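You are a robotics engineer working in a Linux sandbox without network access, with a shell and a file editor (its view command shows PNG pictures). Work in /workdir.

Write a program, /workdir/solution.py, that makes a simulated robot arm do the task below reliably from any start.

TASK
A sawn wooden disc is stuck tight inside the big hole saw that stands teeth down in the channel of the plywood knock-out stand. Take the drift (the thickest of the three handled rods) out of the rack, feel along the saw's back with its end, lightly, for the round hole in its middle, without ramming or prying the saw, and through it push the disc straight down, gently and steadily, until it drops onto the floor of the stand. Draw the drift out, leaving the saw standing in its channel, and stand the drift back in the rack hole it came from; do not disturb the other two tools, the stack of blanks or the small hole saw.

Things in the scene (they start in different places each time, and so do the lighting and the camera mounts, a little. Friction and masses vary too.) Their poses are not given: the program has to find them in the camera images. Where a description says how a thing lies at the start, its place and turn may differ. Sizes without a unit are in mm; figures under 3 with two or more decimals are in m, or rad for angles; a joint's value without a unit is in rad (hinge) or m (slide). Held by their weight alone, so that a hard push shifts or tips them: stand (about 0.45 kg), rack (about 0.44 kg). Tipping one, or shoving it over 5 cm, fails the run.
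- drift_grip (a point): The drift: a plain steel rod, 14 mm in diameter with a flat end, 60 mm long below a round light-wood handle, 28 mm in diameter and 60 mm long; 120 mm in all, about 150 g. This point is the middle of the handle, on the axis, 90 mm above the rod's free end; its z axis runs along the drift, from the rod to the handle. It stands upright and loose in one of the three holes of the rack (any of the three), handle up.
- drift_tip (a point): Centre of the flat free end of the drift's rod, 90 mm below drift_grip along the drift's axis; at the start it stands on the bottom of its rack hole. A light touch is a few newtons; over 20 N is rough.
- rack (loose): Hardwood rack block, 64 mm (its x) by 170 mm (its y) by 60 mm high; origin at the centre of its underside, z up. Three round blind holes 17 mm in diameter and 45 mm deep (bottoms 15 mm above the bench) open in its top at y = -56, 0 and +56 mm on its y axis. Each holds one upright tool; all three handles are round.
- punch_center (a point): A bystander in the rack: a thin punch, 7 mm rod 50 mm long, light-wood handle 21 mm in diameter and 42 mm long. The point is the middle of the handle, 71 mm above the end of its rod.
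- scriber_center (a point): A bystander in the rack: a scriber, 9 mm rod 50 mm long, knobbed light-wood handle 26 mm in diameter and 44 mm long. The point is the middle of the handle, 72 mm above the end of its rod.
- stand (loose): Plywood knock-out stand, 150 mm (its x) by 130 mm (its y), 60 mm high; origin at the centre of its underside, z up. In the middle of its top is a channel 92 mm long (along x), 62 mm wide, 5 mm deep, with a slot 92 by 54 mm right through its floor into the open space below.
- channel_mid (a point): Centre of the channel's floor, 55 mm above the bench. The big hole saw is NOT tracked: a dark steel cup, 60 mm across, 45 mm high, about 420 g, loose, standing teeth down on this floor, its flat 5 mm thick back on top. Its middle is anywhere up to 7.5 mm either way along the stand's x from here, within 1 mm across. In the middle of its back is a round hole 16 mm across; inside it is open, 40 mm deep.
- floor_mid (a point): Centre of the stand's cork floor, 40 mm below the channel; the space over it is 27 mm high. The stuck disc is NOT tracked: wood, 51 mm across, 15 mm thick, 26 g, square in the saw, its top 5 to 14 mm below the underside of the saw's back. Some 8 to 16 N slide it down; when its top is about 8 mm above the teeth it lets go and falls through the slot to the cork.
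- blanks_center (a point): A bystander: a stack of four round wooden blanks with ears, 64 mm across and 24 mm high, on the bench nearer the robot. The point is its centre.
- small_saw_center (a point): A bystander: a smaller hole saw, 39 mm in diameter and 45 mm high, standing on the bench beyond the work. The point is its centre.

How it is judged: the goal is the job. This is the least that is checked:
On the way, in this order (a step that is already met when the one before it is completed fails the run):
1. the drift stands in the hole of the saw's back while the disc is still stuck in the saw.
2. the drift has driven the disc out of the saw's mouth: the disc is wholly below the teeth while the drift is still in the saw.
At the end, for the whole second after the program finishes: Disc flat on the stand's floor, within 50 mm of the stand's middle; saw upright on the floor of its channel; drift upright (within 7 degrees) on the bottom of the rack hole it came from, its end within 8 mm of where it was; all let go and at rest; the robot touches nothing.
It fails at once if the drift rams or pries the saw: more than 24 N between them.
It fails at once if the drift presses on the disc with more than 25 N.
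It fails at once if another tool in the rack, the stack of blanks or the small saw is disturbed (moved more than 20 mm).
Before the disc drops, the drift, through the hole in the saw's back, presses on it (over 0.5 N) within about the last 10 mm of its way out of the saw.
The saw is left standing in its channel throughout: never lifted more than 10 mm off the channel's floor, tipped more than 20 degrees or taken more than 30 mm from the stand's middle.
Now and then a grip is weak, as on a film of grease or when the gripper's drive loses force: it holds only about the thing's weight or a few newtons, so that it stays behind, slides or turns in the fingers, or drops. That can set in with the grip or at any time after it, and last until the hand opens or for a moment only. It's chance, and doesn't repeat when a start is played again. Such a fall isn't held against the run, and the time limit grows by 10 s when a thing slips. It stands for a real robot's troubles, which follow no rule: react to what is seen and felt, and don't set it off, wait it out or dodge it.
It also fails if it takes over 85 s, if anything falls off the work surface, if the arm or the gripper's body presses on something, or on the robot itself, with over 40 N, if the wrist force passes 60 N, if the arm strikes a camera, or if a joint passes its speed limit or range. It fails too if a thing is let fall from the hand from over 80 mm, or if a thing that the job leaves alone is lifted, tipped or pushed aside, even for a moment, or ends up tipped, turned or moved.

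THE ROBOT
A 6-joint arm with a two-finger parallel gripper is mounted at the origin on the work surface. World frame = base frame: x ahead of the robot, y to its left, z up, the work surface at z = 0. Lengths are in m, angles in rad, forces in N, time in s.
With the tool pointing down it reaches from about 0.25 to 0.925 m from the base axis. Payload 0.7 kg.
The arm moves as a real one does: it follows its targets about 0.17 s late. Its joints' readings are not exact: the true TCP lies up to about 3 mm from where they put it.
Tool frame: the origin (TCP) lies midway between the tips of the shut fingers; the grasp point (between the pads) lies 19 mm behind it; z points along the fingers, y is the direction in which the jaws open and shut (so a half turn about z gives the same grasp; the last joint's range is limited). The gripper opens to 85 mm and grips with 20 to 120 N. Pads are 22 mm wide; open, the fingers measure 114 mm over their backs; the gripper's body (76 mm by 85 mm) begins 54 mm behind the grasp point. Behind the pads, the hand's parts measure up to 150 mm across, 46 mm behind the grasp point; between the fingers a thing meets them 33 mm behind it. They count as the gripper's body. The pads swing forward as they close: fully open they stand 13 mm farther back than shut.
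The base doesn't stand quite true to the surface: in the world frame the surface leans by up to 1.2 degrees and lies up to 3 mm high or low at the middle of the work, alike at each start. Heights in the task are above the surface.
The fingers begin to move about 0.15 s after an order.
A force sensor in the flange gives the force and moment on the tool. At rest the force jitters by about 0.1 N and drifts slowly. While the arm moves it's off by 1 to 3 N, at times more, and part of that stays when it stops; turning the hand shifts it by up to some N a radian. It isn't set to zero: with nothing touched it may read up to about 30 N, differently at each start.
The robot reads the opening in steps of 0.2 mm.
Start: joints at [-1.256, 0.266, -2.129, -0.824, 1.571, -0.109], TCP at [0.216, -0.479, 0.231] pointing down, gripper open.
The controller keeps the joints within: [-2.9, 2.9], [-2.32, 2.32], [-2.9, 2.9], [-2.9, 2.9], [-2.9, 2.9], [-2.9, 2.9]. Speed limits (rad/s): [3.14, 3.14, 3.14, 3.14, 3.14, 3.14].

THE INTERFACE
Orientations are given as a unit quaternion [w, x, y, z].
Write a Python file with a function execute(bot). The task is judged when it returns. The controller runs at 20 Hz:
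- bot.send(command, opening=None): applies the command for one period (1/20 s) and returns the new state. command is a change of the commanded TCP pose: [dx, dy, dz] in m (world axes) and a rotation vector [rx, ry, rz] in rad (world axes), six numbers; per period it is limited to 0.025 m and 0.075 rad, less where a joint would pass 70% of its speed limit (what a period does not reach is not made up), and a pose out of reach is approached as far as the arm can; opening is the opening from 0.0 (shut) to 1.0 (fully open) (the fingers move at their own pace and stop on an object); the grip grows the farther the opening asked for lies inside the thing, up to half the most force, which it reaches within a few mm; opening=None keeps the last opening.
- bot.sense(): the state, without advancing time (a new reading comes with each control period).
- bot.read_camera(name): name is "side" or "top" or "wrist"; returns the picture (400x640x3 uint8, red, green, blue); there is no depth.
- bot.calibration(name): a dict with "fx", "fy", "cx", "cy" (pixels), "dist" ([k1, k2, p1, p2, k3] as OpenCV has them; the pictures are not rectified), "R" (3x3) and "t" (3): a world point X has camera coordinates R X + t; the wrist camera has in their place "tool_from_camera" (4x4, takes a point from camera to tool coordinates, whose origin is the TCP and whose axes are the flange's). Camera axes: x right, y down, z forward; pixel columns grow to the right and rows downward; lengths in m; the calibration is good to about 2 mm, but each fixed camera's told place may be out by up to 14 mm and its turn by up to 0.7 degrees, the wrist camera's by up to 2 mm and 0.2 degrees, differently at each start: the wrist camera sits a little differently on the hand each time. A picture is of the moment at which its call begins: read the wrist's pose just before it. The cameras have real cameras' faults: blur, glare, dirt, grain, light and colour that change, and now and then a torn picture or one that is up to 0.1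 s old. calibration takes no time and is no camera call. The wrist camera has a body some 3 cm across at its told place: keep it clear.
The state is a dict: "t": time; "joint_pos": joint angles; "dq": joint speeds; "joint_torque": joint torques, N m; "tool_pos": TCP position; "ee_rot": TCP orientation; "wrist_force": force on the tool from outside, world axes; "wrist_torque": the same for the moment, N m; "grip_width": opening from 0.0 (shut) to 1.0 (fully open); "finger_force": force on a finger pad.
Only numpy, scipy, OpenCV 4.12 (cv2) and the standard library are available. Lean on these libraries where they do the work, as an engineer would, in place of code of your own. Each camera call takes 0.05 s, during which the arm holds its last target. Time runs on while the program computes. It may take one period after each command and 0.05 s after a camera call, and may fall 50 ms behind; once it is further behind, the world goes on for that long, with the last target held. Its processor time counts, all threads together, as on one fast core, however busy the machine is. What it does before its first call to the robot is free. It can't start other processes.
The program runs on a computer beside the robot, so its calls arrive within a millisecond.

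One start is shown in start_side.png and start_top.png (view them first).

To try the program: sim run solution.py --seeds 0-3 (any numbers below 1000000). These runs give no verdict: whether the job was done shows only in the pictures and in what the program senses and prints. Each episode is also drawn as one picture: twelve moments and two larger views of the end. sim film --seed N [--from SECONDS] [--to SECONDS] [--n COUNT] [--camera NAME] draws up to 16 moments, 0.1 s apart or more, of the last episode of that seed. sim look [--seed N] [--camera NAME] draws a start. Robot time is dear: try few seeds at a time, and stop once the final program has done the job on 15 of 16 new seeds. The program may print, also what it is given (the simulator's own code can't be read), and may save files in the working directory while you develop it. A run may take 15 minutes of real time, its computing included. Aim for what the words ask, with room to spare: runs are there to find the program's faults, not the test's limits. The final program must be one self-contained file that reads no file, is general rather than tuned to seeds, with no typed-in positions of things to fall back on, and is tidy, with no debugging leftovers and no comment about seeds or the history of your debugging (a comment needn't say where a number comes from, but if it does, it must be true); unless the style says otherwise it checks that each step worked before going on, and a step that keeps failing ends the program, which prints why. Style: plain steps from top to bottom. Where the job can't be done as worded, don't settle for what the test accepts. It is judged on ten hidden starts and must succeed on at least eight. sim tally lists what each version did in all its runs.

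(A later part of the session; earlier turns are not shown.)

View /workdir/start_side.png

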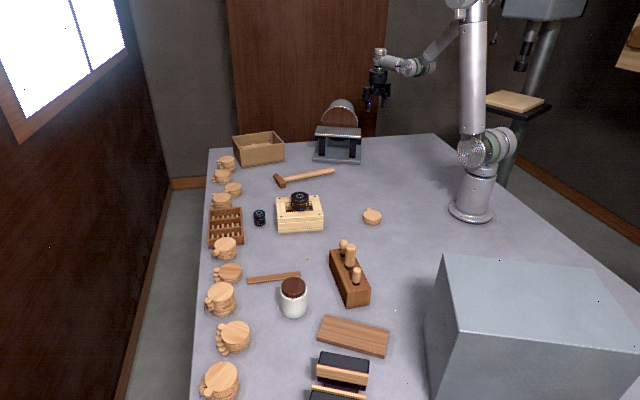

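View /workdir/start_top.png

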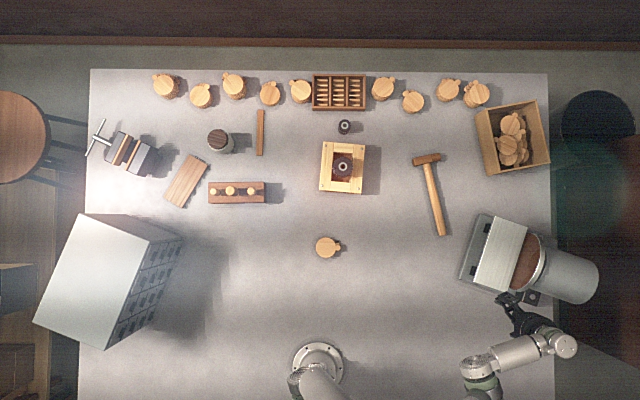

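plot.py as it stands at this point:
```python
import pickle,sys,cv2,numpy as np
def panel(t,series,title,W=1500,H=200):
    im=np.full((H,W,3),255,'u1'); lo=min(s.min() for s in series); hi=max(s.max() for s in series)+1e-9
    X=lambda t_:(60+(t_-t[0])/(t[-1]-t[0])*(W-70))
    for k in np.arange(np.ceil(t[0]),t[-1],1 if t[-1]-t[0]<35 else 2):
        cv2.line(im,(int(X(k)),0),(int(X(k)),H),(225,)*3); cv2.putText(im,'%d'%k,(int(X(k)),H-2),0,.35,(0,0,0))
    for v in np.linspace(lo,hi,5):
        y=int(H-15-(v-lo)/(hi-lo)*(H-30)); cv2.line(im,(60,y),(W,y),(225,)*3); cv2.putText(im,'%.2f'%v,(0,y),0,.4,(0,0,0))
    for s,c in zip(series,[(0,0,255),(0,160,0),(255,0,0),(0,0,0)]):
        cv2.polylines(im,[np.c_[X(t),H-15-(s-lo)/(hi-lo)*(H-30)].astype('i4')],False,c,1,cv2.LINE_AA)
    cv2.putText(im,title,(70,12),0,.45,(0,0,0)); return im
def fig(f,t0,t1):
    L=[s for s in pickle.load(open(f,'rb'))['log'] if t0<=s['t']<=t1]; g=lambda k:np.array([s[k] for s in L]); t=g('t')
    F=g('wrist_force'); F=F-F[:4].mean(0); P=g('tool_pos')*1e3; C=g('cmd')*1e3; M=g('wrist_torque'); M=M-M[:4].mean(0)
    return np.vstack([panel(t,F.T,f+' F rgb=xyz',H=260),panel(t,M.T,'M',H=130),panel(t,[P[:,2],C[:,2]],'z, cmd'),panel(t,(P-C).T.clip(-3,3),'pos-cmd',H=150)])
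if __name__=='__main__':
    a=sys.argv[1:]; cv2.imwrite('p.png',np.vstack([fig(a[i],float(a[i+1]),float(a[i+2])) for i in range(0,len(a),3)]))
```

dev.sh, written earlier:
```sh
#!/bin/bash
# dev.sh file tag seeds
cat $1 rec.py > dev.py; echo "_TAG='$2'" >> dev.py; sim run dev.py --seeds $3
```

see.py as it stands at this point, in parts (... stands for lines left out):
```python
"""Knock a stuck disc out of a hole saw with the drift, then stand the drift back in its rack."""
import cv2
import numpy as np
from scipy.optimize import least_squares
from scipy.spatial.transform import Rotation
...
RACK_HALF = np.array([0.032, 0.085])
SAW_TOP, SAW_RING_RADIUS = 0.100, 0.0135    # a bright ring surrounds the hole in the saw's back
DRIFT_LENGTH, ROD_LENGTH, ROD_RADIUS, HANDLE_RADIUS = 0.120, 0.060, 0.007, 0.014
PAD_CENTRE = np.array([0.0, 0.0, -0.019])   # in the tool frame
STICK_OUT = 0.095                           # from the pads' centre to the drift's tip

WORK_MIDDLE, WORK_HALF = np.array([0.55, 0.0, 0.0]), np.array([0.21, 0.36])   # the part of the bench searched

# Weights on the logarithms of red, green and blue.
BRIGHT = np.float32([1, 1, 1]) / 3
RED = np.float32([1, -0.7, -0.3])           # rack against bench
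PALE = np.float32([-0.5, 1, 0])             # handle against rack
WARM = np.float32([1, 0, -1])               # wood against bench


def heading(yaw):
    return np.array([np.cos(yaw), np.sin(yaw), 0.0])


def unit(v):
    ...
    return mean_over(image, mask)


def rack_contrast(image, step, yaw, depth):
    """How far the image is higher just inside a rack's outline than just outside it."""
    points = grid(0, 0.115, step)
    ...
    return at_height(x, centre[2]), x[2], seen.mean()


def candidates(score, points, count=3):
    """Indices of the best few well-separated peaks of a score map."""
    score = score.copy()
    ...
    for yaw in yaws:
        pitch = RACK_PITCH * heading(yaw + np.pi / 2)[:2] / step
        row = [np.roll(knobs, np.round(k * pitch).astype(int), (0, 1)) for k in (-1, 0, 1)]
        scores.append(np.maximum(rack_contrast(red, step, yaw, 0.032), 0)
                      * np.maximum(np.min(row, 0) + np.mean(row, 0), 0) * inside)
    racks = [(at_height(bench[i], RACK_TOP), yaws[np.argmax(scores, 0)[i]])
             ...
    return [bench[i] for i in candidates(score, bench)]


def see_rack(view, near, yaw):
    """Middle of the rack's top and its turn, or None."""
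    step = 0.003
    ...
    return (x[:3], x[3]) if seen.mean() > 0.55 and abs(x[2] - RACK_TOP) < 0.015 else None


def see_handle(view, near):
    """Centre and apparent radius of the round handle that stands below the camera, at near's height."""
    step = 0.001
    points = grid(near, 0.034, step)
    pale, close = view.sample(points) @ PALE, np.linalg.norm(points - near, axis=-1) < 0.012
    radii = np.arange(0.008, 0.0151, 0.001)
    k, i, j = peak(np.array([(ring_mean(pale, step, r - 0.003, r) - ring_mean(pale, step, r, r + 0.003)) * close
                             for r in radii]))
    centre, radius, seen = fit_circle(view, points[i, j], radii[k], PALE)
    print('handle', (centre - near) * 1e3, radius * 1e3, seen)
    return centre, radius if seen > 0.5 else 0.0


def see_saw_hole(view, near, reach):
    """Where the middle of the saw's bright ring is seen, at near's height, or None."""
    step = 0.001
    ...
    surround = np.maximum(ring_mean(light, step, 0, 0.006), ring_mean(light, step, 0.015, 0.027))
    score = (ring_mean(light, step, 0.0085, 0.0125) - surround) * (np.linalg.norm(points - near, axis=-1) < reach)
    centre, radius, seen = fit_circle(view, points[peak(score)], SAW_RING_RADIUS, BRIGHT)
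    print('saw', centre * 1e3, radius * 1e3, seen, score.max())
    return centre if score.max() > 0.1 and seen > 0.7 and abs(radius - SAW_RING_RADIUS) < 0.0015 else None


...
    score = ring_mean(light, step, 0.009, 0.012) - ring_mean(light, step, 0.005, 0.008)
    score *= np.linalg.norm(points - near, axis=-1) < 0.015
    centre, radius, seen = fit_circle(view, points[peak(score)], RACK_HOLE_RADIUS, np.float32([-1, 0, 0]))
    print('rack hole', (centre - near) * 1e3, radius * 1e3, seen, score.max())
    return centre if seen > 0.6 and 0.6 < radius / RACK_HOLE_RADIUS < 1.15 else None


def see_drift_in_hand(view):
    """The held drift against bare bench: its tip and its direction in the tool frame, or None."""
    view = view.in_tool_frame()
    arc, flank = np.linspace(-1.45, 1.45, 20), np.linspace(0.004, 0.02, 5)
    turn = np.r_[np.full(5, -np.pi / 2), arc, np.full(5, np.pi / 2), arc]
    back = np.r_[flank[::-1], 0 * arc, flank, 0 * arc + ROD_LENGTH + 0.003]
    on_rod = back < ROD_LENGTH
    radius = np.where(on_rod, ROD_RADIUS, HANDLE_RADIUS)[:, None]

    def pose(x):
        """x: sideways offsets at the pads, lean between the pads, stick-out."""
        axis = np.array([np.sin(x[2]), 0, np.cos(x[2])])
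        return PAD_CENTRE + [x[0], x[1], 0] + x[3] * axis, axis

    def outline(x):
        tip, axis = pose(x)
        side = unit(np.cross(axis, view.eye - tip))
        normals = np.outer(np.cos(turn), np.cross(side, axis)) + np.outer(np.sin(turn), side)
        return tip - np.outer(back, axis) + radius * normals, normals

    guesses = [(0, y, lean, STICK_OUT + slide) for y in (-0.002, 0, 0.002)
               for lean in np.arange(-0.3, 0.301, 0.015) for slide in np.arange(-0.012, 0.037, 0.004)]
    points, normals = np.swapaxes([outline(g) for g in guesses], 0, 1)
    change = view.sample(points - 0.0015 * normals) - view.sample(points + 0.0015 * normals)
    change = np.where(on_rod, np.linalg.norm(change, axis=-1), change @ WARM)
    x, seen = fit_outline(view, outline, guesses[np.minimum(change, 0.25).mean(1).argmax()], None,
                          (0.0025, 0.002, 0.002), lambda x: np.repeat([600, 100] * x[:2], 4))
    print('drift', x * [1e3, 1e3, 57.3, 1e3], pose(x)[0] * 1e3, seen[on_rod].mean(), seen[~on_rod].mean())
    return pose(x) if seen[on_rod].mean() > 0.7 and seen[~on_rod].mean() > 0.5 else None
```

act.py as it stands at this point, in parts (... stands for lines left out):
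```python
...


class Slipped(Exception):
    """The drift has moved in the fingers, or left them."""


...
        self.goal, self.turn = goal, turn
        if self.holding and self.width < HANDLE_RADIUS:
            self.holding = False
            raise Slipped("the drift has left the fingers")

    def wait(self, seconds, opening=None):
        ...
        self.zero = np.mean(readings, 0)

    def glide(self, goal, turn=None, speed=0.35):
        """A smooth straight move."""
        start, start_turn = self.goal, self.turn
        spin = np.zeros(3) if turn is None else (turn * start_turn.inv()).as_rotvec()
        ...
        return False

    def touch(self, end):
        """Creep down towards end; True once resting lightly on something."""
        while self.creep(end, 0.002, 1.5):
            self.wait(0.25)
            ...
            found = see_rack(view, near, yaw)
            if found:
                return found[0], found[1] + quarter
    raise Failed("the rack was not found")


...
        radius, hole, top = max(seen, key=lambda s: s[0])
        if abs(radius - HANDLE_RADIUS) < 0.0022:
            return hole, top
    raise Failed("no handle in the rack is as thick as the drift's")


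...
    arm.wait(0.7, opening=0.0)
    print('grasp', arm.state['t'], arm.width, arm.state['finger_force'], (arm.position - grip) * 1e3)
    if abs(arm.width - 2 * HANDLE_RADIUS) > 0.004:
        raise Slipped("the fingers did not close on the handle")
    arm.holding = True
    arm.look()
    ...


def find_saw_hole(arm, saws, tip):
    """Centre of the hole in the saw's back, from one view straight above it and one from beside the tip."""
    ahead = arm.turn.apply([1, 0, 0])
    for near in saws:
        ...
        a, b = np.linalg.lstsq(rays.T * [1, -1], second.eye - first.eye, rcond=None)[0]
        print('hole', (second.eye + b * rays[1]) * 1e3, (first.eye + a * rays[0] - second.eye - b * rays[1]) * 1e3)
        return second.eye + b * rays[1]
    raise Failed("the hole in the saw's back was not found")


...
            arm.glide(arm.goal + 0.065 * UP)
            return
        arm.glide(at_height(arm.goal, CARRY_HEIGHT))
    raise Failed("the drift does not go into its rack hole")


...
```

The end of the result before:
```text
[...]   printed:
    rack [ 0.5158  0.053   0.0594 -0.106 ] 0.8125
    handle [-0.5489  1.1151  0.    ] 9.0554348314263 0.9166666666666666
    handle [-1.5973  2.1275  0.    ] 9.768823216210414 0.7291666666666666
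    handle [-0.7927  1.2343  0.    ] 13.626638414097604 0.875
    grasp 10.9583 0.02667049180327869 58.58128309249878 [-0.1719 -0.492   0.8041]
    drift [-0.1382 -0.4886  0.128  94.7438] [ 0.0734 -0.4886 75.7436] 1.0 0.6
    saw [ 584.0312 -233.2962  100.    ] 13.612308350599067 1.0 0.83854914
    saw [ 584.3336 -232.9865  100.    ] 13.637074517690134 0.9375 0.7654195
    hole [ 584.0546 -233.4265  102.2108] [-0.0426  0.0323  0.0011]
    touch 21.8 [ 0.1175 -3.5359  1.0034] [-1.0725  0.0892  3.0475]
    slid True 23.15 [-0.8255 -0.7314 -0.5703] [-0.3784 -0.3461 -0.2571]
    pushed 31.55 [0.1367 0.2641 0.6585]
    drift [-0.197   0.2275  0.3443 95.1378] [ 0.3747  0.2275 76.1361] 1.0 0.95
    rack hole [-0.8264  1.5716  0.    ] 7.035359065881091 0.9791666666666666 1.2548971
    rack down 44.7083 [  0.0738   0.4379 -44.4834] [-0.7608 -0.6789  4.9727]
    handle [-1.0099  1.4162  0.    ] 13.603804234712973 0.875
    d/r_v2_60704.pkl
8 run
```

```bash
cd /workdir; cat > j2.py <<'E'
import pickle,sys,numpy as np,cv2
from plot import panel
def fig(f,t0,t1):
    L=[s for s in pickle.load(open(f,'rb'))['log'] if t0<=s['t']<=t1]; g=lambda k:np.array([s[k] for s in L]); t=g('t')
    P=g('tool_pos')*1e3; C=g('cmd')*1e3; o=P[0]*[1,1,0]; o/=np.linalg.norm(o); B=np.c_[o,np.cross([0,0,1],o),[0,0,1]]
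    F=g('wrist_force'); F=(F-F[:4].mean(0))@B; M=g('wrist_torque'); M=(M-M[:4].mean(0))@B/.28
    C=(C-P[0])@B; P=(P-P[0])@B
    return np.vstack([panel(t,[-M[:,1],M[:,0],F[:,2]],f+' lateral force from moment (radial, tang), Fz',H=170),panel(t,[P[:,0],C[:,0]],'radial pos, cmd',H=120),panel(t,[P[:,1],C[:,1]],'tangential',H=120),panel(t,[P[:,2].clip(-8),C[:,2].clip(-8)],'z',H=100)])
a=sys.argv[1:]; cv2.imwrite('p.png',np.vstack([fig(a[i],float(a[i+1]),float(a[i+2])) for i in range(0,len(a),3)]))
E
python3 j2.py d/r_v2_76688.pkl 21.3 36 d/r_v2_54030.pkl 22 36 d/r_v2_44370.pkl 21 36
```

View /workdir/p.png

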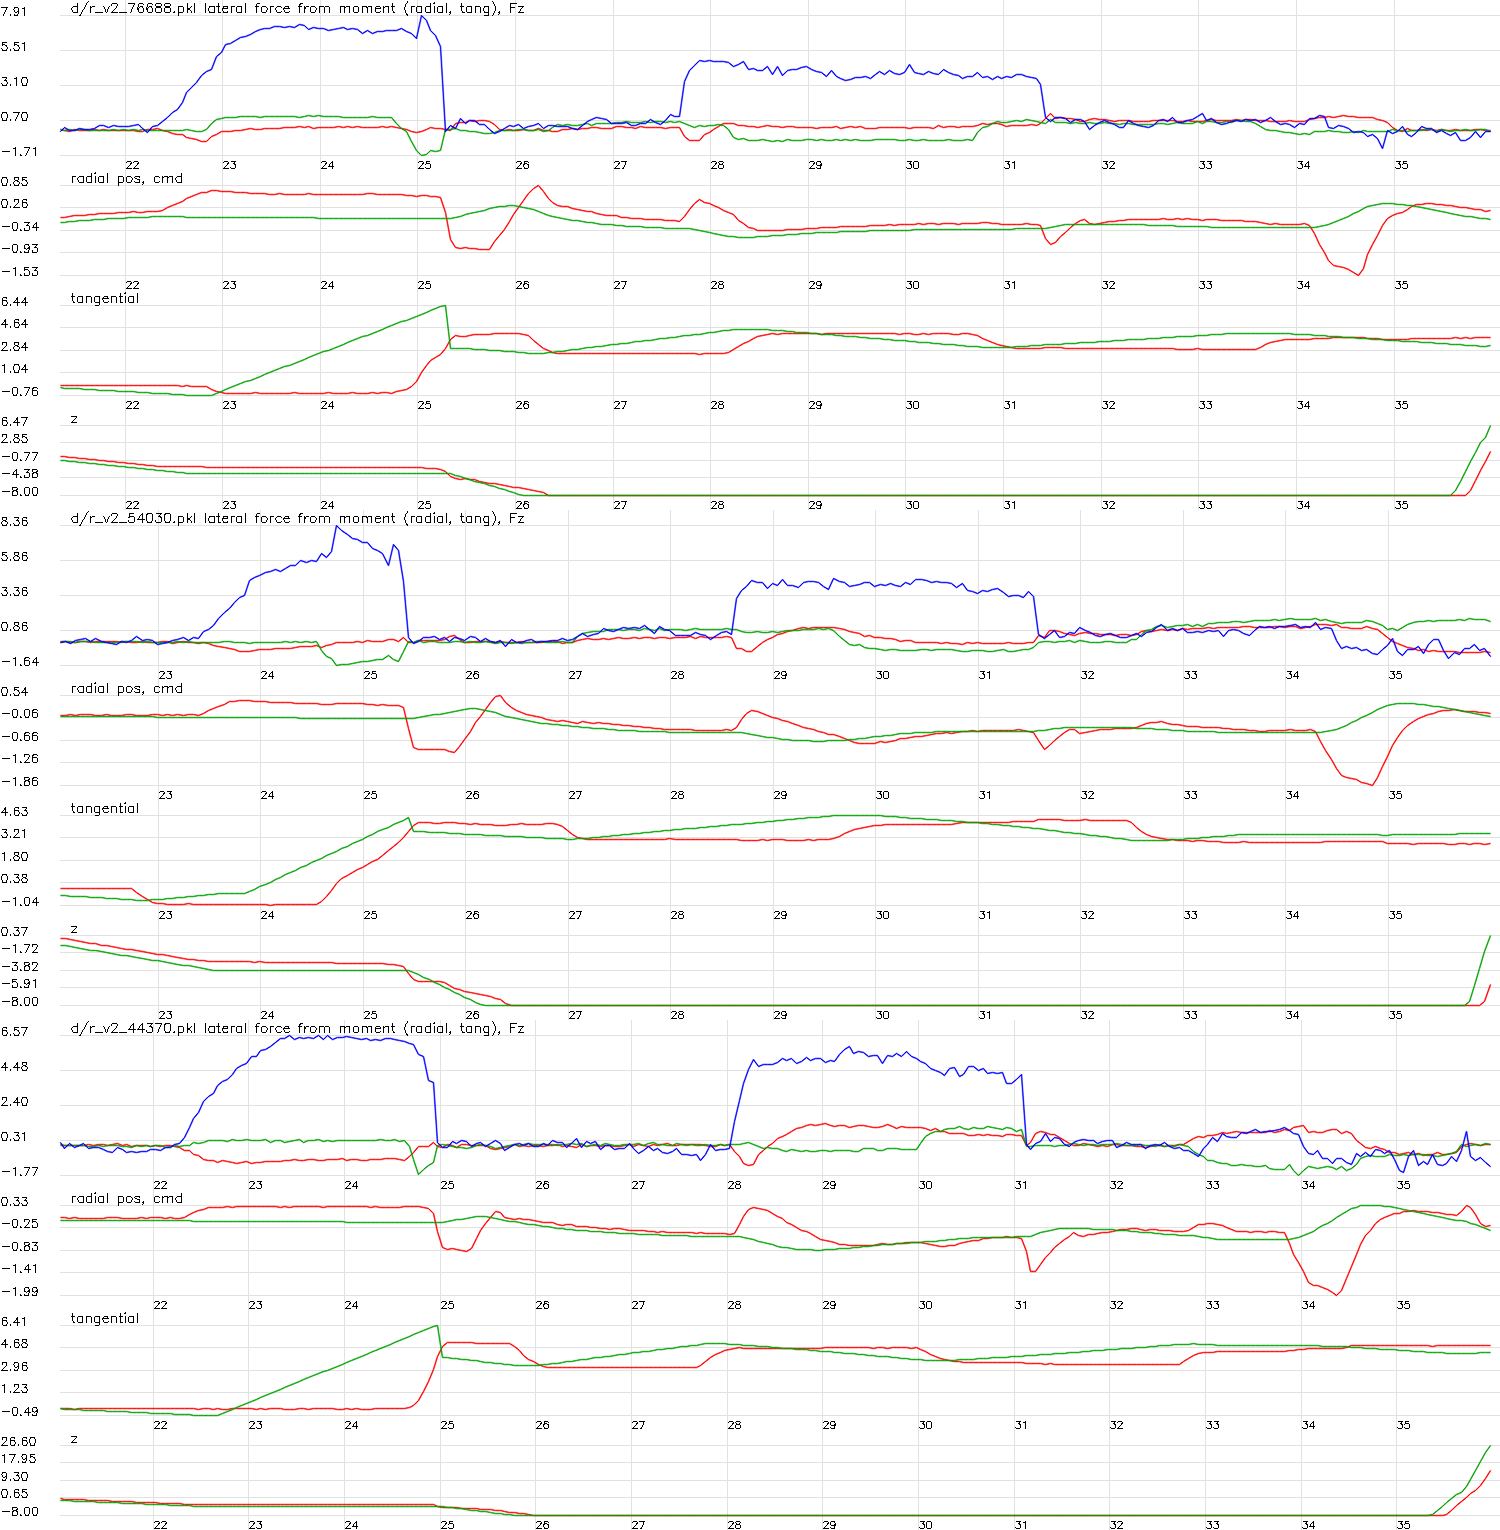

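```bash
cd /workdir; python3 - <<'E'
s=open('see.py').read()
a=s.index('def see_handle'); b=s.index('def see_saw_hole')
s=s[:a]+'''def see_handle(view, near):
    """Centre and apparent radius, at near's height, of a round handle seen from above (radius 0: none)."""
    step = 0.001
    points = grid(near, 0.034, step)
    pale, close = view.sample(points) @ PALE, np.linalg.norm(points - near, axis=-1) < 0.012
    radii = np.arange(0.008, 0.0171, 0.001)
    score = np.array([ring_mean(pale, step, r - 0.003, r) - ring_mean(pale, step, r, r + 0.003) for r in radii]) * close
    k, i, j = peak(score)
    centre, radius, seen = fit_circle(view, points[i, j], radii[k], PALE)
    print('handle', (centre - near) * 1e3, radius * 1e3, seen, score.max())  # DBG
    return centre, radius if seen > 0.45 and score.max() > 0.05 else 0.0


'''+s[b:]
a=s.index('def see_drift_in_hand')
s=s[:a]+'''def see_drift_in_hand(view):
    """The held drift, seen against bare bench, or None."""
    view = view.in_tool_frame()
    arc, flank = np.linspace(-1.45, 1.45, 20), np.linspace(0.004, 0.02, 5)
    around = np.r_[np.full(5, -np.pi / 2), arc, np.full(5, np.pi / 2), arc][:, None]
    behind_tip = np.r_[flank[::-1], 0 * arc, flank, 0 * arc + ROD_LENGTH + 0.002]
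    on_rod = behind_tip < ROD_LENGTH
    radius = np.where(on_rod, ROD_RADIUS, HANDLE_RADIUS)[:, None]

    def tip_and_axis(x):
        """x: two sideways offsets at the pads, the lean between the pads, the stick-out."""
        x = np.asarray(x)[..., None, :]
        axis = np.sin(x[..., 2:3]) * [1, 0, 0] + np.cos(x[..., 2:3]) * [0, 0, 1]
        return PAD_CENTRE + x[..., :3] * [1, 1, 0] + x[..., 3:] * axis, axis

    def outline(x):
        tip, axis = tip_and_axis(x)
        side = unit(np.cross(axis, view.eye - tip))
        normals = np.cos(around) * np.cross(side, axis) + np.sin(around) * side
        return tip - behind_tip[:, None] * axis + radius * normals, normals

    guesses = np.array([(0, y, lean, STICK_OUT + slide) for y in (-0.002, 0, 0.002)
                        for lean in np.arange(-0.15, 0.7, 0.015) for slide in np.arange(-0.012, 0.037, 0.004)])
    points, normals = outline(guesses)
    change = view.sample(points - 0.0015 * normals) - view.sample(points + 0.0015 * normals)
    change = np.where(on_rod, np.linalg.norm(change, axis=-1), change @ WARM)
    x, seen = fit_outline(view, outline, guesses[np.minimum(change, 0.25).mean(1).argmax()], None,
                          (0.0025, 0.002, 0.002), lambda x: np.repeat([600, 100] * x[:2], 4))
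    print('drift', x * [1e3, 1e3, 57.3, 1e3], tip_and_axis(x)[0][0] * 1e3, seen[on_rod].mean(), seen[~on_rod].mean())  # DBG
    if seen[on_rod].mean() < 0.65 or seen[~on_rod].mean() < 0.45:
        return None
    tip = tip_and_axis(x)[0][0]
    sight = unit(tip - view.eye)
    seated = abs(x[3] - STICK_OUT - 0.001) < 0.0065 and abs(x[2]) < 0.05
    if seated:      # the grasp then tells the tip's distance better than the picture does
        tip = tip + sight * (STICK_OUT - x[3]) / sight[2]
    return Held(tip, sight, x[2], seated)


def new_wood(before, after):
    """Places where the top camera sees wood that was not there before."""
    step = 0.004
    bench = grid(WORK_MIDDLE + HANDLE_RADIUS * UP, WORK_HALF + 0.08, step)
    old, new = (warm - np.median(warm) for warm in (view.sample(bench) @ WARM for view in (before, after)))
    score = ring_mean(new - np.maximum(cv2.dilate(old, np.ones((3, 3))), 0), step, 0, 0.02)
    print('new wood', [(bench[i], score[i]) for i in candidates(score, bench, 2)])  # DBG
    return [bench[i] for i in candidates(score, bench, 2)]


def see_lying_drift(view, near):
    """Middle of the handle of a drift that lies on the bench and the yaw of its rod, or None."""
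    step, half = 0.002, np.array([(DRIFT_LENGTH - ROD_LENGTH) / 2, HANDLE_RADIUS])
    found = fit_box(view, near, half, np.radians(np.arange(0, 180, 6)), WARM, step, free_height=False)
    if found is None:
        return None
    middle, yaw = found

    def stripes(direction):
        strip = (middle + np.arange(0.04, 0.08, step)[:, None, None] * heading(direction)
                 + np.arange(-0.012, 0.0121, 0.001)[:, None] * heading(direction + np.pi / 2))
        across = np.median(view.sample(strip), 0)
        return np.median(abs(np.diff(across, axis=0)))

    print('lying', middle, yaw, stripes(yaw), stripes(yaw + np.pi))  # DBG
    return middle, max(yaw, yaw + np.pi, key=stripes)


def triangulate(first, point_first, second, point_second):
    rays = np.array([point_first - first.eye, point_second - second.eye])
    along = np.linalg.lstsq(rays.T * [1, -1], second.eye - first.eye, rcond=None)[0]
    return second.eye + along[1] * rays[1]


'''
a=s.index('def rack_contrast'); b=s.index('def peak')
s=s[:a]+'''def box_contrast(image, step, half, yaw, depth):
    """How far the image is higher within depth of a rectangle's outline than just outside it."""
    points = grid(0, np.linalg.norm(half + 0.015), step)
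    beyond = np.maximum(abs(points @ heading(yaw)) - half[0], abs(points @ heading(yaw + np.pi / 2)) - half[1])
    return (mean_over(image, (beyond < 0) & (beyond > -depth))
            - mean_over(image, (beyond > 0) & (beyond < 0.015)))


'''+s[b:]
s=s.replace("rack_contrast(red, step, yaw, 0.032)","box_contrast(red, step, RACK_HALF, yaw, 0.032)")
a=s.index('def see_rack(view'); b=s.index('def see_handle')
s=s[:a]+s[b:]
a=s.index('def candidates')
s=s[:a]+'''def fit_box(view, near, half, yaws, colour, step, free_height):
    """Centre and yaw of a level rectangle of the given colour, or None."""
    points = grid(near, half.max() + 0.065, step)
    image, close = view.sample(points) @ colour, np.linalg.norm(points - near, axis=-1) < 0.045
    k, i, j = peak(np.array([box_contrast(image, step, half, yaw, 0.012) * close for yaw in yaws]))
    sides = np.repeat([[1, 0], [-1, 0], [0, 1], [0, -1]], 20, 0)
    border = (sides + sides[:, ::-1] * np.tile(np.linspace(-0.9, 0.9, 20), 4)[:, None]) * half

    def outline(x):
        axes = np.array([heading(x[3]), heading(x[3] + np.pi / 2)])
        return x[:3] + border @ axes, sides @ axes

    x, seen = fit_outline(view, outline, [*points[i, j], yaws[k]], colour, (0.006, 0.003, 0.002),
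                          lambda x: [] if free_height else [1e4 * (x[2] - near[2])] * 8)
    print('box', x, seen.mean())  # DBG
    return (x[:3], x[3]) if seen.mean() > 0.45 and abs(x[2] - near[2]) < 0.015 else None


'''+s[a:]
s=s.replace("import cv2\n","from collections import namedtuple\n\nimport cv2\n",1)
s=s.replace('''

def heading''','''
# The drift in the fingers, in the tool frame: its tip, the camera's line of sight to the tip,
# its lean between the pads, and whether it still sits as it was grasped.
Held = namedtuple("Held", "tip sight lean seated")


def heading''',1)
s=s.replace("score.max())\n    return centre if score","score.max())  # DBG\n    return centre if score").replace("score.max())\n    return centre if seen","score.max())  # DBG\n    return centre if seen")
open('see.py','w').write(s)
E
cat > act.py <<'E'
# ---------------------------------------------------------------- moving

class Failed(Exception):
    """A step cannot be made to work."""


class Slipped(Exception):
    """The drift has moved in the fingers, or left them."""


def hand_rotation(yaw, pitch):
    """Fingers down, the tool's x axis towards yaw, then pitched about the jaws' axis."""
    return Rotation.from_euler("yxz", [pitch, np.pi, yaw])


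class Arm:
    """Keeps the commanded pose and the latest state."""

    def __init__(self, bot):
        self.bot, self.cal = bot, bot.calibration("wrist")
        self.state = bot.sense()
        ahead = Rotation.from_quat(self.state["ee_rot"], scalar_first=True).apply([1, 0, 0])
        self.goal, self.yaw, self.pitch = self.position, np.arctan2(ahead[1], ahead[0]), 0.0
        self.zero = self.state["wrist_force"]
        self.holding = False

    @property
    def position(self):
        return np.array(self.state["tool_pos"])

    @property
    def rotation(self):
        return hand_rotation(self.yaw, self.pitch)

    @property
    def force(self):
        return self.state["wrist_force"] - self.zero

    @property
    def width(self):
        return FULL_OPENING * self.state["grip_width"]

    def step(self, goal=None, angles=None, width=None):
        move, before = np.zeros(3), self.rotation
        if goal is not None:
            move, self.goal = goal - self.goal, goal
        if angles is not None:
            self.yaw, self.pitch = angles
        self.state = self.bot.send(np.r_[move, (self.rotation * before.inv()).as_rotvec()],
                                   None if width is None else width / FULL_OPENING)
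        if self.holding and self.width < 1.5 * HANDLE_RADIUS:
            self.holding = False
            raise Slipped("the drift has left the fingers")

    def wait(self, seconds, width=None):
        for _ in range(round(seconds / PERIOD)):
            self.step(width=width)

    def tare(self):
        readings = []
        for _ in range(4):
            self.step()
            readings.append(self.state["wrist_force"])
        self.zero = np.mean(readings, 0)

    def glide(self, goal, yaw=None, pitch=None, speed=0.35):
        """A smooth straight move."""
        start, angles = self.goal, np.array([self.yaw, self.pitch])
        turn = np.array([self.yaw if yaw is None else yaw, self.pitch if pitch is None else pitch]) - angles
        way = np.linalg.norm(goal - start)
        seconds = max(1.5 * way / speed, np.sqrt(6 * way / ACCELERATION), 1.5 * np.linalg.norm(turn) / TURN_RATE)
        for u in np.linspace(0, 1, int(seconds / PERIOD) + 2)[1:]:
            u = u * u * (3 - 2 * u)
            self.step(start + u * (goal - start), angles + u * turn)

    def rise(self):
        """Straight up to the carrying height, with the hand upright."""
        self.glide(at_height(self.goal, max(self.goal[2], CARRY_HEIGHT)), pitch=0.0)

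    def creep(self, end, speed, limit=np.inf, axis=-UP):
        """Go to end at a steady speed along axis; True if stopped short by over limit newtons from below."""
        while (end - self.position) @ axis > 0:
            if self.force[2] > limit:
                return True
            if np.linalg.norm(self.goal - self.position) > 0.02:
                raise Failed("the arm does not follow its command")
            off = end - self.position
            self.step(self.goal + speed * PERIOD * axis + 0.03 * (off - axis * (off @ axis)))
        return False

    def touch(self, end):
        """Creep down towards end; True once resting lightly on something."""
        while self.creep(end, 0.002, 1.5):
            self.step(self.goal + 0.00015 * UP)
            self.wait(0.25)
            if self.force[2] > 2.0:
                return True
            self.zero = self.state["wrist_force"]
        return False

    def look(self, eye=None, yaw=None):
        """A wrist picture at rest, after bringing the camera to eye."""
        mount = np.asarray(self.cal["tool_from_camera"])
        if eye is not None:
            yaw = self.yaw if yaw is None else yaw
            self.glide(eye - hand_rotation(yaw, 0).apply(mount[:3, 3]), yaw, 0.0)
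        self.wait(0.45)
        state = self.bot.sense()
        hand = Rotation.from_quat(state["ee_rot"], scalar_first=True).as_matrix()
        return View(self.bot.read_camera("wrist"), self.cal, hand @ mount[:3, :3],
                    state["tool_pos"] + hand @ mount[:3, 3])


def look_from_top(bot):
    cal = bot.calibration("top")
    picture = np.median([bot.read_camera("top") for _ in range(3)], 0)
    axes = np.asarray(cal["R"]).T
    return View(picture, cal, axes, -axes @ cal["t"])


# ---------------------------------------------------------------- the steps of the job

def find_rack(arm, racks, saw):
    """Middle of the rack's top, and the hand's yaw that puts the jaws across its row of tools."""
    arm.glide(arm.goal + 0.05 * UP)
    for near, turn in racks:
        quarter = -np.pi / 2 if max(azimuth(near), azimuth(saw)) - (turn - np.pi / 2) < 2.4 else np.pi / 2
        for _ in range(2):
            view = arm.look(near + 0.04 * heading(turn + quarter) + 0.3 * UP, turn + quarter)
            found = fit_box(view, near, RACK_HALF, turn + np.radians(np.arange(-12, 13, 3)), RED, 0.003, True)
            if found:
                return found[0], found[1] + quarter
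    raise Failed("the rack was not found")


def find_drift(arm, rack, yaw):
    """The mouth of the rack hole that holds the thickest handle, and the top of that handle."""
    for _ in range(2):
        seen = []
        for k in (1, 0, -1):
            hole = rack + k * RACK_PITCH * heading(yaw)
            top, radius = see_handle(arm.look(hole + 0.25 * UP, yaw), hole + (DRIFT_LENGTH - RACK_HOLE_DEPTH) * UP)
            seen.append((radius, hole, top))
        radius, hole, top = max(seen, key=lambda s: s[0])
        if abs(radius - HANDLE_RADIUS) < 0.0024:
            return hole, top
    raise Failed("no handle in the rack is as thick as the drift's")


def take_drift(arm, top):
    """Grasp the upright drift whose handle ends at top, and draw it out of its hole."""
    grip = top - (DRIFT_LENGTH - STICK_OUT - PAD_CENTRE[2]) * UP
    arm.step(width=OPEN)
    arm.glide(top + 0.015 * UP)
    # The grip is reached from below: the hand swerves when the joints reverse, which would drag the rack.
    arm.glide(grip - 0.0045 * UP, speed=0.1)
    arm.wait(0.25)
    arm.creep(grip - 0.002 * UP, 0.006, axis=UP)
    arm.wait(0.2)
    arm.wait(0.6, width=0.0)
    print('grasp', arm.state['t'], arm.width, arm.state['finger_force'], (arm.position - grip) * 1e3)  # DBG
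    if abs(arm.width - 2 * HANDLE_RADIUS) > 0.004:
        raise Slipped("the fingers did not close on the handle")
    arm.holding = True
    draw_out(arm)


def draw_out(arm):
    """Lift the held drift straight out of the hole it stands in."""
    start = arm.position
    arm.creep(start + 0.002 * UP, 0.005, axis=UP)
    arm.creep(start + 0.048 * UP, 0.04, axis=UP)
    arm.rise()


def let_go(arm):
    arm.holding = False
    arm.wait(0.6, width=OPEN)
    arm.glide(arm.goal + 0.06 * UP)


def measure_drift(arm, spots):
    """How the drift sits in the fingers, from pictures over bare bench."""
    for spot in spots:
        arm.glide(at_height(spot, CARRY_HEIGHT))
        pictures = []
        for _ in range(5):
            arm.step(arm.goal + [0.002, 0.002, 0])
            pictures.append(arm.bot.read_camera("wrist"))
        held = see_drift_in_hand(View(np.mean(pictures, 0), arm.cal, None, None))
        if held:
            return held
    raise Failed("the drift cannot be made out in the fingers")


def find_saw_hole(arm, saws, held):
    """Centre of the hole in the saw's back, from one view straight above it and one from beside the tip."""
    for near in [saws[0], *saws]:
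        first = arm.look(near + 0.26 * UP)
        seen_first = see_saw_hole(first, near, 0.04)
        if seen_first is None:
            continue
        arm.glide(seen_first - 0.016 * heading(arm.yaw) + 0.02 * UP - arm.rotation.apply(held.tip))
        second = arm.look()
        seen_second = see_saw_hole(second, seen_first, 0.01)
        if seen_second is not None:
            hole = triangulate(first, seen_first, second, seen_second)
            print('hole', hole * 1e3)  # DBG
            if abs(hole[2] - SAW_TOP) < 0.012:
                return hole
        arm.rise()
    raise Failed("the hole in the saw's back was not found")


def slide_into_hole(arm, aim, way):
    """Slide the resting tip along way until it is past aim; True if it sinks into a hole."""
    rest = arm.position[2]
    for _ in range(round(6 / PERIOD)):
        if arm.position[2] < rest - 0.0015:
            return True
        if (arm.position - aim) @ way > 0.003 or np.linalg.norm(arm.force) > 12:
            break
        if arm.force[2] > 2.0:
            arm.step(arm.goal + 0.003 * PERIOD * way)
        else:
            arm.step(arm.goal - way * ((arm.goal - arm.position) @ way) - 0.003 * PERIOD * UP)
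    return False


def feel_for_hole(arm, hole, held, shift):
    """Rest the tip beside a hole and slide it in, on a track that is shift outward of where the hole was seen.

    Returns the TCP's place with the tip at the hole's mouth, or None if no hole was felt.
    """
    # Sliding round the base's axis leaves the joints that carry the touch at rest, so the touch stays light.
    outward = unit(at_height(hole, 0))
    way = np.cross(UP, outward)
    aim = hole - arm.rotation.apply(held.tip) + shift * outward
    sight, margin = arm.rotation.apply(held.sight), 0.004 if held.seated else 0.008
    for _ in range(2):
        beside = aim - 0.004 * way
        arm.glide(beside - 0.006 * way + (margin + 0.008) * UP)
        arm.glide(beside + (margin + 0.003) * UP)
        arm.tare()
        arm.creep(beside + margin * UP, 0.005, 3.0)
        if not arm.touch(beside - (margin + 0.001) * UP):
            break
        print('touch', arm.state['t'], (arm.position - aim) @ np.c_[outward, way, UP] * 1e3, arm.force)  # DBG
        # The height of the touch tells how far along the camera's line of sight the tip really is.
        correction = sight * (arm.position[2] - aim[2]) / sight[2]
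        aim = aim + correction
        if abs(correction @ outward) < 0.0007:
            found = slide_into_hole(arm, aim, way)
            print('slid', found, arm.state['t'], (arm.position - aim) @ np.c_[outward, way, UP] * 1e3, arm.force)  # DBG
            if found:
                return at_height((arm.position + aim) / 2, aim[2])
            break
        arm.glide(arm.position + 0.012 * UP)
    arm.glide(arm.position + 0.012 * UP)
    arm.rise()
    return None


def enter_saw(arm, saws, spots):
    """Put the drift's tip into the saw's hole; returns the TCP's place at the mouth and the drift's direction."""
    first = None
    for shift in SEARCH_TRACKS:
        held = measure_drift(arm, spots)
        first = first or held
        if not held.seated or np.linalg.norm(held.tip - first.tip) > 0.0015:
            raise Slipped("the drift has shifted in the fingers")
        mouth = feel_for_hole(arm, find_saw_hole(arm, saws, held), held, shift)
        if mouth is not None:
            return mouth, hand_rotation(arm.yaw, held.lean).apply([0, 0, 1])
    raise Failed("no hole was felt in the saw's back")


def push_disc(arm, mouth, axis):
    """Push at a steady pace until the tip is below the saw's teeth; True if the disc let go where it should."""
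    depths, forces = np.arange(0.002, PUSH_DEPTH + 0.0005, 0.001), []
    for depth in depths:
        if arm.creep(mouth + depth * axis, 0.006, 20.0, axis):
            arm.glide(arm.position + 0.005 * UP)
            raise Failed("the disc does not give way to 20 N")
        forces.append(arm.force[2])
    arm.wait(0.3)
    falls = np.convolve(forces, [-1, -1, 0, 1, 1], "valid") / 2
    print('pushed', arm.state['t'], falls.max(), depths[2 + falls.argmax()], max(forces), arm.force, arm.state['finger_force'])  # DBG
    return falls.max() > 1.5 and abs(depths[2 + falls.argmax()] - RELEASE_DEPTH) < 0.004


def hang_in_saw(arm, mouth, axis):
    """Lower the drift until its handle rests on the saw's back, and let go of it."""
    arm.creep(mouth + (ROD_LENGTH + 0.01) * axis, 0.005, 8.0, axis)
    let_go(arm)


def stand_in_rack(arm, home, yaw, spots):
    """Stand the held drift on the bottom of its rack hole, and let go."""
    for shift in SEARCH_TRACKS:
        held = measure_drift(arm, spots)
        seen = see_rack_hole(arm.look(home + 0.31 * UP, yaw), home)
        hole = home if seen is None else seen
        mouth = hole - hand_rotation(yaw, -held.lean).apply(held.tip)
        margin = 0.005 if held.seated else 0.009
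        arm.glide(mouth + 0.06 * UP, pitch=-held.lean)
        arm.glide(mouth + (margin + 0.002) * UP)
        arm.wait(0.1)
        arm.tare()
        if arm.creep(mouth - margin * UP, 0.005, 3.0):
            print('rim', arm.state['t'], (arm.position - mouth) * 1e3)  # DBG
            arm.glide(arm.position + 0.012 * UP)
            mouth = feel_for_hole(arm, hole, held, shift)
            if mouth is None:
                continue
        arm.creep(mouth - (RACK_HOLE_DEPTH - margin) * UP, 0.02, 6.0)
        arm.touch(mouth - (RACK_HOLE_DEPTH + 2 * margin) * UP)
        print('rack down', arm.state['t'], (arm.position - mouth) * 1e3, arm.force)  # DBG
        if mouth[2] - arm.position[2] > 0.6 * RACK_HOLE_DEPTH:
            let_go(arm)
            return
        draw_out(arm)
    raise Failed("the drift does not go into its rack hole")


def handle_in_rack(arm, home, yaw):
    """The top of the drift's handle if it stands in its rack hole, else None."""
    near = home + (DRIFT_LENGTH - RACK_HOLE_DEPTH) * UP
    for _ in range(2):
        top, radius = see_handle(arm.look(home + 0.25 * UP, yaw), near)
        if abs(radius - HANDLE_RADIUS) < 0.0028 and np.linalg.norm(top - near) < 0.009:
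            return top
    return None


# ---------------------------------------------------------------- after a slip

def handle_in_saw(arm, saw):
    """The top of the drift's handle if it stands in the saw, else None."""
    near = see_saw_middle = saw + 0.085 * UP
    first = arm.look(near + 0.2 * UP)
    seen_first, radius = see_handle(first, near)
    if radius < 0.0112:
        return None
    second = arm.look(seen_first + 0.2 * UP + 0.035 * heading(arm.yaw))
    seen_second, radius = see_handle(second, seen_first)
    top = triangulate(first, seen_first, second, seen_second)
    print('in saw', top)  # DBG
    return top if radius and ROD_LENGTH - 0.012 < top[2] - saw[2] < DRIFT_LENGTH + 0.01 else None


def find_lying_drift(arm, top_before):
    """Middle of the fallen drift's handle, and the yaw of its rod."""
    arm.glide(0.32 * heading(azimuth(arm.goal)) + 0.32 * UP)
    arm.wait(0.2)
    for near in new_wood(top_before, look_from_top(arm.bot)):
        found = see_lying_drift(arm.look(at_height(near, 0.33), azimuth(near)), near)
        if found:
            return found
    raise Failed("the fallen drift was not found")


def pick_up_lying_drift(arm, middle, rod_yaw):
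    """Pinch the handle's end lightly and raise it, so that the drift swings upright between the pads."""
    rod = heading(rod_yaw)
    pinch = middle - 0.019 * rod
    twist = (rod_yaw - azimuth(pinch) + np.pi) % (2 * np.pi) - np.pi
    arm.glide(at_height(pinch, 0.16), azimuth(pinch) + np.clip(twist, -2.75, 2.55))
    arm.wait(0.1)
    arm.tare()
    if arm.creep(at_height(pinch, 0.016), 0.06, 6.0) or not arm.creep(at_height(pinch, -0.02), 0.006, 3.0):
        arm.rise()
        raise Failed("the fingers cannot get down to the fallen drift")
    print('bench', arm.state['t'], arm.position, arm.force)  # DBG
    arm.creep(arm.position + 0.005 * UP, 0.01, axis=UP)
    arm.wait(0.7, width=0.0)
    if abs(arm.width - 2 * HANDLE_RADIUS) > 0.004:
        raise Slipped("the fingers did not close on the fallen drift")
    arm.holding, width, start = True, arm.width, arm.goal
    reach = DRIFT_LENGTH - 0.011
    for angle in np.r_[np.zeros(20), np.linspace(0, np.pi / 2, 50), np.full(10, np.pi / 2)]:
        width += np.clip(1e-5 * (arm.state["finger_force"] - PIVOT_GRIP), -1e-4, 1e-4)
        arm.step(start + reach * (np.sin(angle) * UP + (1 - np.cos(angle)) * rod), width=width)
        print('   pv %.2f %.2f %.2f %.2f' % (angle, width * 1e3, arm.width * 1e3, arm.state['finger_force']), arm.force)  # DBG
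    arm.wait(0.4, width=0.0)
    arm.rise()


def recover(arm, scene):
    """Get the drift standing in the rack or the saw, with the hand clear; returns the top of its handle."""
    if not arm.holding:
        lost_at = arm.position
        arm.wait(0.4, width=OPEN)
        arm.rise()
        if np.linalg.norm((lost_at - scene.saws[0])[:2]) < 0.05:
            top = handle_in_saw(arm, at_height(lost_at, SAW_TOP))
            if top is not None:
                return top
        if np.linalg.norm((lost_at - scene.home)[:2]) < 0.05:
            top = handle_in_rack(arm, scene.home, scene.yaw)
            if top is not None:
                return top
        pick_up_lying_drift(arm, *find_lying_drift(arm, scene.top))
    arm.rise()
    arm.glide(arm.goal, scene.yaw)
    return put_back(arm, scene)


def put_back(arm, scene):
    stand_in_rack(arm, scene.home, scene.yaw, scene.spots)
    top = handle_in_rack(arm, scene.home, scene.yaw)
    if top is None:
        raise Slipped("the drift is not standing in the rack")
    return top


Scene = namedtuple("Scene", "top saws spots home yaw")


def do_job(bot):
    top = look_from_top(bot)
    saws, racks = survey(top)
    arm = Arm(bot)
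    rack, yaw = find_rack(arm, racks, saws[0])
    home, handle = find_drift(arm, rack, yaw)
    scene = Scene(top, saws, bare_spots(top, (rack + saws[0]) / 2), home, yaw)

    disc_out = False
    for _ in range(5):
        try:
            if handle is None:
                handle = recover(arm, scene)
                if disc_out and np.linalg.norm((handle - home)[:2]) < 0.02:
                    return
            take_drift(arm, handle)
            if not disc_out:
                mouth, axis = enter_saw(arm, saws, scene.spots)
                as_expected = push_disc(arm, mouth, axis)
                disc_out = True
                if not as_expected:
                    hang_in_saw(arm, mouth, axis)
                    raise Slipped("the drift gave way in the fingers during the push")
                draw_out(arm)
            put_back(arm, scene)
            return
        except Slipped as slip:
            print(f"{arm.state['t']:.1f} s: {slip}")
            handle = None
    raise Failed("the drift keeps slipping")


def execute(bot):
    try:
        do_job(bot)
        print("Done: the disc is out and the drift is back in the rack.")
    except Failed as why:
        print("Stopped:", why)
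E
python3 - <<'E'
s=open('see.py').read()
s=s.replace('''PAD_CENTRE = np.array([0.0, 0.0, -0.019])   # in the tool frame
STICK_OUT = 0.095                           # from the pads' centre to the drift's tip
WORK''','''RELEASE_DEPTH = 0.037                       # of the disc's top below the saw's back, when it lets go
WORK''').replace('''
# Weights on''','''
# The hand, and how it is used.
FULL_OPENING, OPEN = 0.085, 0.055
PAD_CENTRE = np.array([0.0, 0.0, -0.019])   # in the tool frame
STICK_OUT = 0.095                           # from the pads' centre to the tip of a well-grasped drift
CARRY_HEIGHT = 0.225                        # of the TCP; clears the tools even if the drift slides down
ACCELERATION, TURN_RATE = 1.0, 1.3
SEARCH_TRACKS = (0.0, 0.0012, -0.0012)      # sideways shifts of successive slides towards a hole
PUSH_DEPTH = 0.048                          # of the tip below the saw's back
PIVOT_GRIP = 3.0                            # N: carries the drift but lets it swing

# Weights on''',1).replace('''def unit(''','''def azimuth(point):
    return np.arctan2(point[1], point[0])


def unit(''')
open('see.py','w').write(s)
E
cat > inject.py <<'E'

# ---- test harness only: emulate a failing grip by overriding the opening
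_FAULT=None
class _Faulty:
    def __init__(s,bot): s.b=bot; s.on=False; s.done=False; s.o=1.; s.n=0; s.w=None
    def __getattr__(s,k): return getattr(s.b,k)
    def send(s,c,opening=None):
        import sys
        f=sys._getframe(); st=[]
        while f: st.append(f.f_code.co_name); f=f.f_back
        where,delay,mode,dur=_FAULT
        if opening is not None: s.o=opening
        if not s.done and not s.on and where in st:
            s.n+=1
            if s.n>delay*20: s.on=True; s.t0=s.b.sense()['t']; s.w=s.b.sense()['grip_width']; print('FAULT on',s.t0)
        if s.on:
            x=s.b.sense()
            if s.o>.5 or x['t']-s.t0>dur: s.on=False; s.done=True; opening=s.o; print('FAULT off',x['t'])
            elif mode=='drop': opening=.45
            else:
                s.w+=float(np.clip(1e-5*(x['finger_force']-mode),-1e-4,1e-4))/.085*(4 if x['finger_force']<.05 else 1); opening=s.w
        return s.b.send(c,opening)
_ex2=execute
def execute(bot): _ex2(_Faulty(bot))
E
cat > fault.sh <<'E'
#!/bin/bash
cat see.py act.py inject.py > f.py; echo "_FAULT=$3" >> f.py; ./dev.sh f.py $1 $2
E
chmod +x fault.sh; ./fault.sh drop 100 "('measure_drift',0.9,'drop',0.4)"
```

```text
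seed 100: stopped at 85.00 s: out of time (85.0 s, 0.12 s of it while the program computed)
  peaks (forces smoothed over 0.04 s; joint_speed as a share of its limit): {'wrist_N': 13.99, 'joint_speed': 0.44}
  printed:
    box [0.4749 0.1511 0.0625 0.052 ] 0.9125
    handle [-0.7801  0.786   0.    ] 13.32997268039229 0.875 0.20462298
    handle [-0.4525  0.5958  0.    ] 10.787770484446973 0.8125 0.26464796
    handle [-0.811   0.6853  0.    ] 8.643564972393127 0.875 0.3150208
    grasp 11.4167 0.02667049180327869 58.69176506996155 [-0.3767 -0.3045 -0.0379]
    FAULT on 14.8667
    FAULT off 15.2667
    15.6 s: the drift has left the fingers
    new wood [(array([ 0.398, -0.272,  0.014]), np.float32(0.33536097)), (array([ 0.262, -0.14 ,  0.014]), np.float32(0.06811579))]
    box [ 0.4021 -0.2486  0.014   1.2323] 0.5875
    lying [ 0.4021 -0.2486  0.014 ] 1.232334935763495 0.09104657 0.00242877
    bench 25.7167 [ 0.3959 -0.2669 -0.004 ] [-1.744   1.5291  5.2741]
       pv 0.00 26.08 25.98 58.83 [ 0.666  -1.0706  1.3383]
       pv 0.00 26.18 25.98 58.83 [ 0.6765 -1.0799  1.5438]
       pv 0.00 26.28 25.98 58.83 [ 0.8494 -0.8982  1.5123]
       pv 0.00 26.38 25.98 58.84 [ 0.0871 -1.1705  1.5153]
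       pv 0.00 26.48 25.98 58.84 [-0.3562 -1.0955  1.5606]
       pv 0.00 26.58 25.98 58.85 [ 0.0961 -1.1133  1.9878]
       pv 0.00 26.68 26.44 41.46 [ 0.1705 -1.1965  1.7251]
       pv 0.00 26.78 26.67 36.69 [ 0.2432 -1.3492  1.8279]
       pv 0.00 26.88 26.67 33.54 [ 0.1405 -1.3993  1.7787]
       pv 0.00 26.98 26.90 30.48 [ 0.3251 -1.2666  1.6588]
       pv 0.00 27.08 26.90 27.46 [ 0.262  -1.3137  1.7366]
       pv 0.00 27.18 26.90 24.48 [ 0.2529 -1.2952  1.6647]
       pv 0.00 27.28 27.13 21.57 [ 0.2482 -1.0939  1.712 ]
       pv 0.00 27.38 27.13 18.71 [ 0.2316 -1.2534  1.4913]
       pv 0.00 27.48 27.13 15.92 [ 0.1022 -1.219   1.447 ]
       pv 0.00 27.58 27.36 13.21 [ 0.2045 -1.1255  1.363 ]
       pv 0.00 27.68 27.36 10.59 [ 0.1884 -1.1961  1.4821]
       pv 0.00 27.76 27.59 8.10 [ 0.1339 -1.186   1.2908]
       pv 0.00 27.81 27.59 5.75 [ 0.1997 -1.2208  1.3161]
       pv 0.00 27.84 27.59 3.63 [ 0.2389 -1.178   1.2236]
       pv 0.00 27.84 27.82 2.26 [ 0.2955 -0.9689  1.1738]
       pv 0.03 27.83 27.82 1.51 [ 0.4205 -1.1844  1.2644]
       pv 0.06 27.82 27.82 1.36 [ 0.8333 -0.6695 -0.0271]
       pv 0.10 27.80 27.82 1.19 [ 0.1048 -0.7282 -0.8384]
       pv 0.13 27.78 27.82 0.93 [ 0.3219 -0.5911 -1.5885]
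       pv 0.16 27.76 27.82 0.61 [-0.0612 -0.4295 -0.6093]
       pv 0.19 27.74 27.82 0.67 [ 0.7825 -0.3813 -0.6912]
       pv 0.22 27.72 27.82 0.91 [-0.0322 -1.104  -0.9228]
       pv 0.26 27.70 27.82 1.18 [ 0.103  -0.5828 -1.3453]
       pv 0.29 27.68 27.82 1.51 [ 0.8649  0.2711 -1.1018]
       pv 0.32 27.66 27.82 1.84 [ 0.7157 -0.6425 -1.6435]
       pv 0.35 27.65 27.82 2.15 [ 1.0079 -0.2935 -0.5862]
       pv 0.38 27.64 27.82 2.42 [ 0.2463 -0.2965 -0.3737]
       pv 0.42 27.64 27.82 2.65 [ 0.2288 -0.8654 -0.5836]
       pv 0.45 27.63 27.82 2.84 [ 0.6694  0.0624 -0.8046]
       pv 0.48 27.63 27.59 2.98 [-0.3708 -0.5122 -0.8647]
       pv 0.51 27.63 27.59 3.08 [ 0.4056  0.1403 -0.9833]
       pv 0.54 27.63 27.59 3.15 [ 0.3949 -0.3826 -1.7314]
       pv 0.58 27.63 27.59 3.19 [ 0.6601 -0.5224 -1.0095]
       pv 0.61 27.64 27.59 3.21 [ 1.0301 -1.2256 -1.7483]
       pv 0.64 27.64 27.59 3.23 [ 1.0121 -0.4628 -1.4965]
       pv 0.67 27.64 27.59 3.25 [ 0.8407 -0.4187 -1.3157]
       pv 0.71 27.64 27.59 3.27 [ 0.6069 -0.0614 -0.9747]
       pv 0.74 27.65 27.59 3.28 [ 0.6    -0.5073 -0.935 ]
       pv 0.77 27.65 27.59 3.28 [ 0.1227 -0.6839 -1.5348]
       pv 0.80 27.65 27.59 3.27 [-0.056  -0.9009 -1.541 ]
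       pv 0.83 27.65 27.59 3.27 [ 0.2676 -1.1308 -1.339 ]
       pv 0.87 27.66 27.59 3.26 [-0.3871 -1.0186 -1.1143]
       pv 0.90 27.66 27.59 3.25 [ 0.1141 -1.1069 -1.0729]
       pv 0.93 27.66 27.59 3.24 [ 0.4036 -1.4178 -0.8524]
       pv 0.96 27.66 27.59 3.21 [ 0.2845 -1.8293 -1.1644]
       pv 0.99 27.67 27.59 3.18 [ 0.5782 -0.9565 -1.8519]
       pv 1.03 27.67 27.59 3.14 [-0.4349 -0.7329 -2.0018]
       pv 1.06 27.67 27.59 3.10 [ 0.1961  0.0282 -1.2874]
       pv 1.09 27.67 27.59 3.08 [ 0.0619 -0.4213 -1.0413]
       pv 1.12 27.67 27.59 3.07 [ 0.296  -0.9117 -0.8942]
       pv 1.15 27.67 27.59 3.07 [ 0.0268 -0.7865 -0.9599]
       pv 1.19 27.67 27.59 3.07 [-0.1438  0.2851 -1.1804]
       pv 1.22 27.67 27.59 3.07 [-0.179  -1.1826 -1.0195]
       pv 1.25 27.67 27.59 3.07 [ 0.6554 -0.6319 -0.7813]
       pv 1.28 27.67 27.59 3.07 [-0.3739 -2.0492 -1.7705]
       pv 1.31 27.68 27.59 3.07 [-0.0314 -0.3735 -0.8481]
       pv 1.35 27.68 27.59 3.07 [ 0.6164 -0.3329 -1.4868]
       pv 1.38 27.68 27.59 3.07 [ 0.1746 -0.6648 -1.8907]
       pv 1.41 27.68 27.59 3.07 [-0.177  -0.9298 -1.6592]
       pv 1.44 27.68 27.59 3.07 [ 0.6379 -0.4388 -1.6293]
       pv 1.47 27.68 27.59 3.07 [ 0.4053 -1.5141 -1.4342]
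       pv 1.51 27.68 27.59 3.07 [ 0.8896 -0.483  -1.9393]
       pv 1.54 27.68 27.59 3.07 [-0.058  -0.4826 -0.6153]
       pv 1.57 27.68 27.59 3.07 [ 0.1596 -0.8124 -0.811 ]
       pv 1.57 27.68 27.59 3.07 [ 0.7057 -1.2257 -0.9787]
       pv 1.57 27.68 27.59 3.07 [-0.2028 -1.0991 -0.7552]
       pv 1.57 27.68 27.59 3.07 [ 0.4699 -0.7454 -0.8273]
       pv 1.57 27.68 27.59 3.07 [-0.0696 -1.0943 -1.0448]
       pv 1.57 27.68 27.59 3.07 [ 0.2726 -0.9525 -1.1542]
       pv 1.57 27.69 27.59 3.06 [ 0.0785 -1.0246 -1.2061]
       pv 1.57 27.69 27.59 3.04 [-0.0181 -1.2104 -0.8841]
       pv 1.57 27.69 27.59 3.03 [ 0.1415 -1.0295 -1.1513]
       pv 1.57 27.69 27.59 3.02 [ 0.3294 -1.2219 -1.036 ]
       pv 1.57 27.69 27.59 3.00 [ 0.3018 -1.2991 -1.1364]
    drift [ -0.1809   0.962   16.8675 110.195 ] [31.7908  0.962  86.455 ] 1.0 0.95
    rack hole [-1.4193  1.5329  0.    ] 6.864159155812059 0.8333333333333334 1.0645292
    rim 42.0667 [ 0.4071 -0.2059  1.7165]
    drift [ -0.1816   0.9499  16.8893 110.2062] [31.8337  0.9499 86.4535] 1.0 0.95
    rack hole [-4.3758  0.9437  0.    ] 7.089924548963489 0.6875 1.0946665
    rim 60.5167 [ 0.4056 -0.1994  1.704 ]
    drift [ -0.1801   0.9666  16.8913 110.2005] [31.837   0.9666 86.4469] 1.0 0.95
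    rack hole [-6.6559  1.0126  0.    ] 7.7974060925540005 0.7291666666666666 1.0875475
    rim 78.9667 [ 0.4159 -0.2001  1.7188]
seed 100 drawn, picture: /workdir/pics/film_21_100.png
1 run
```

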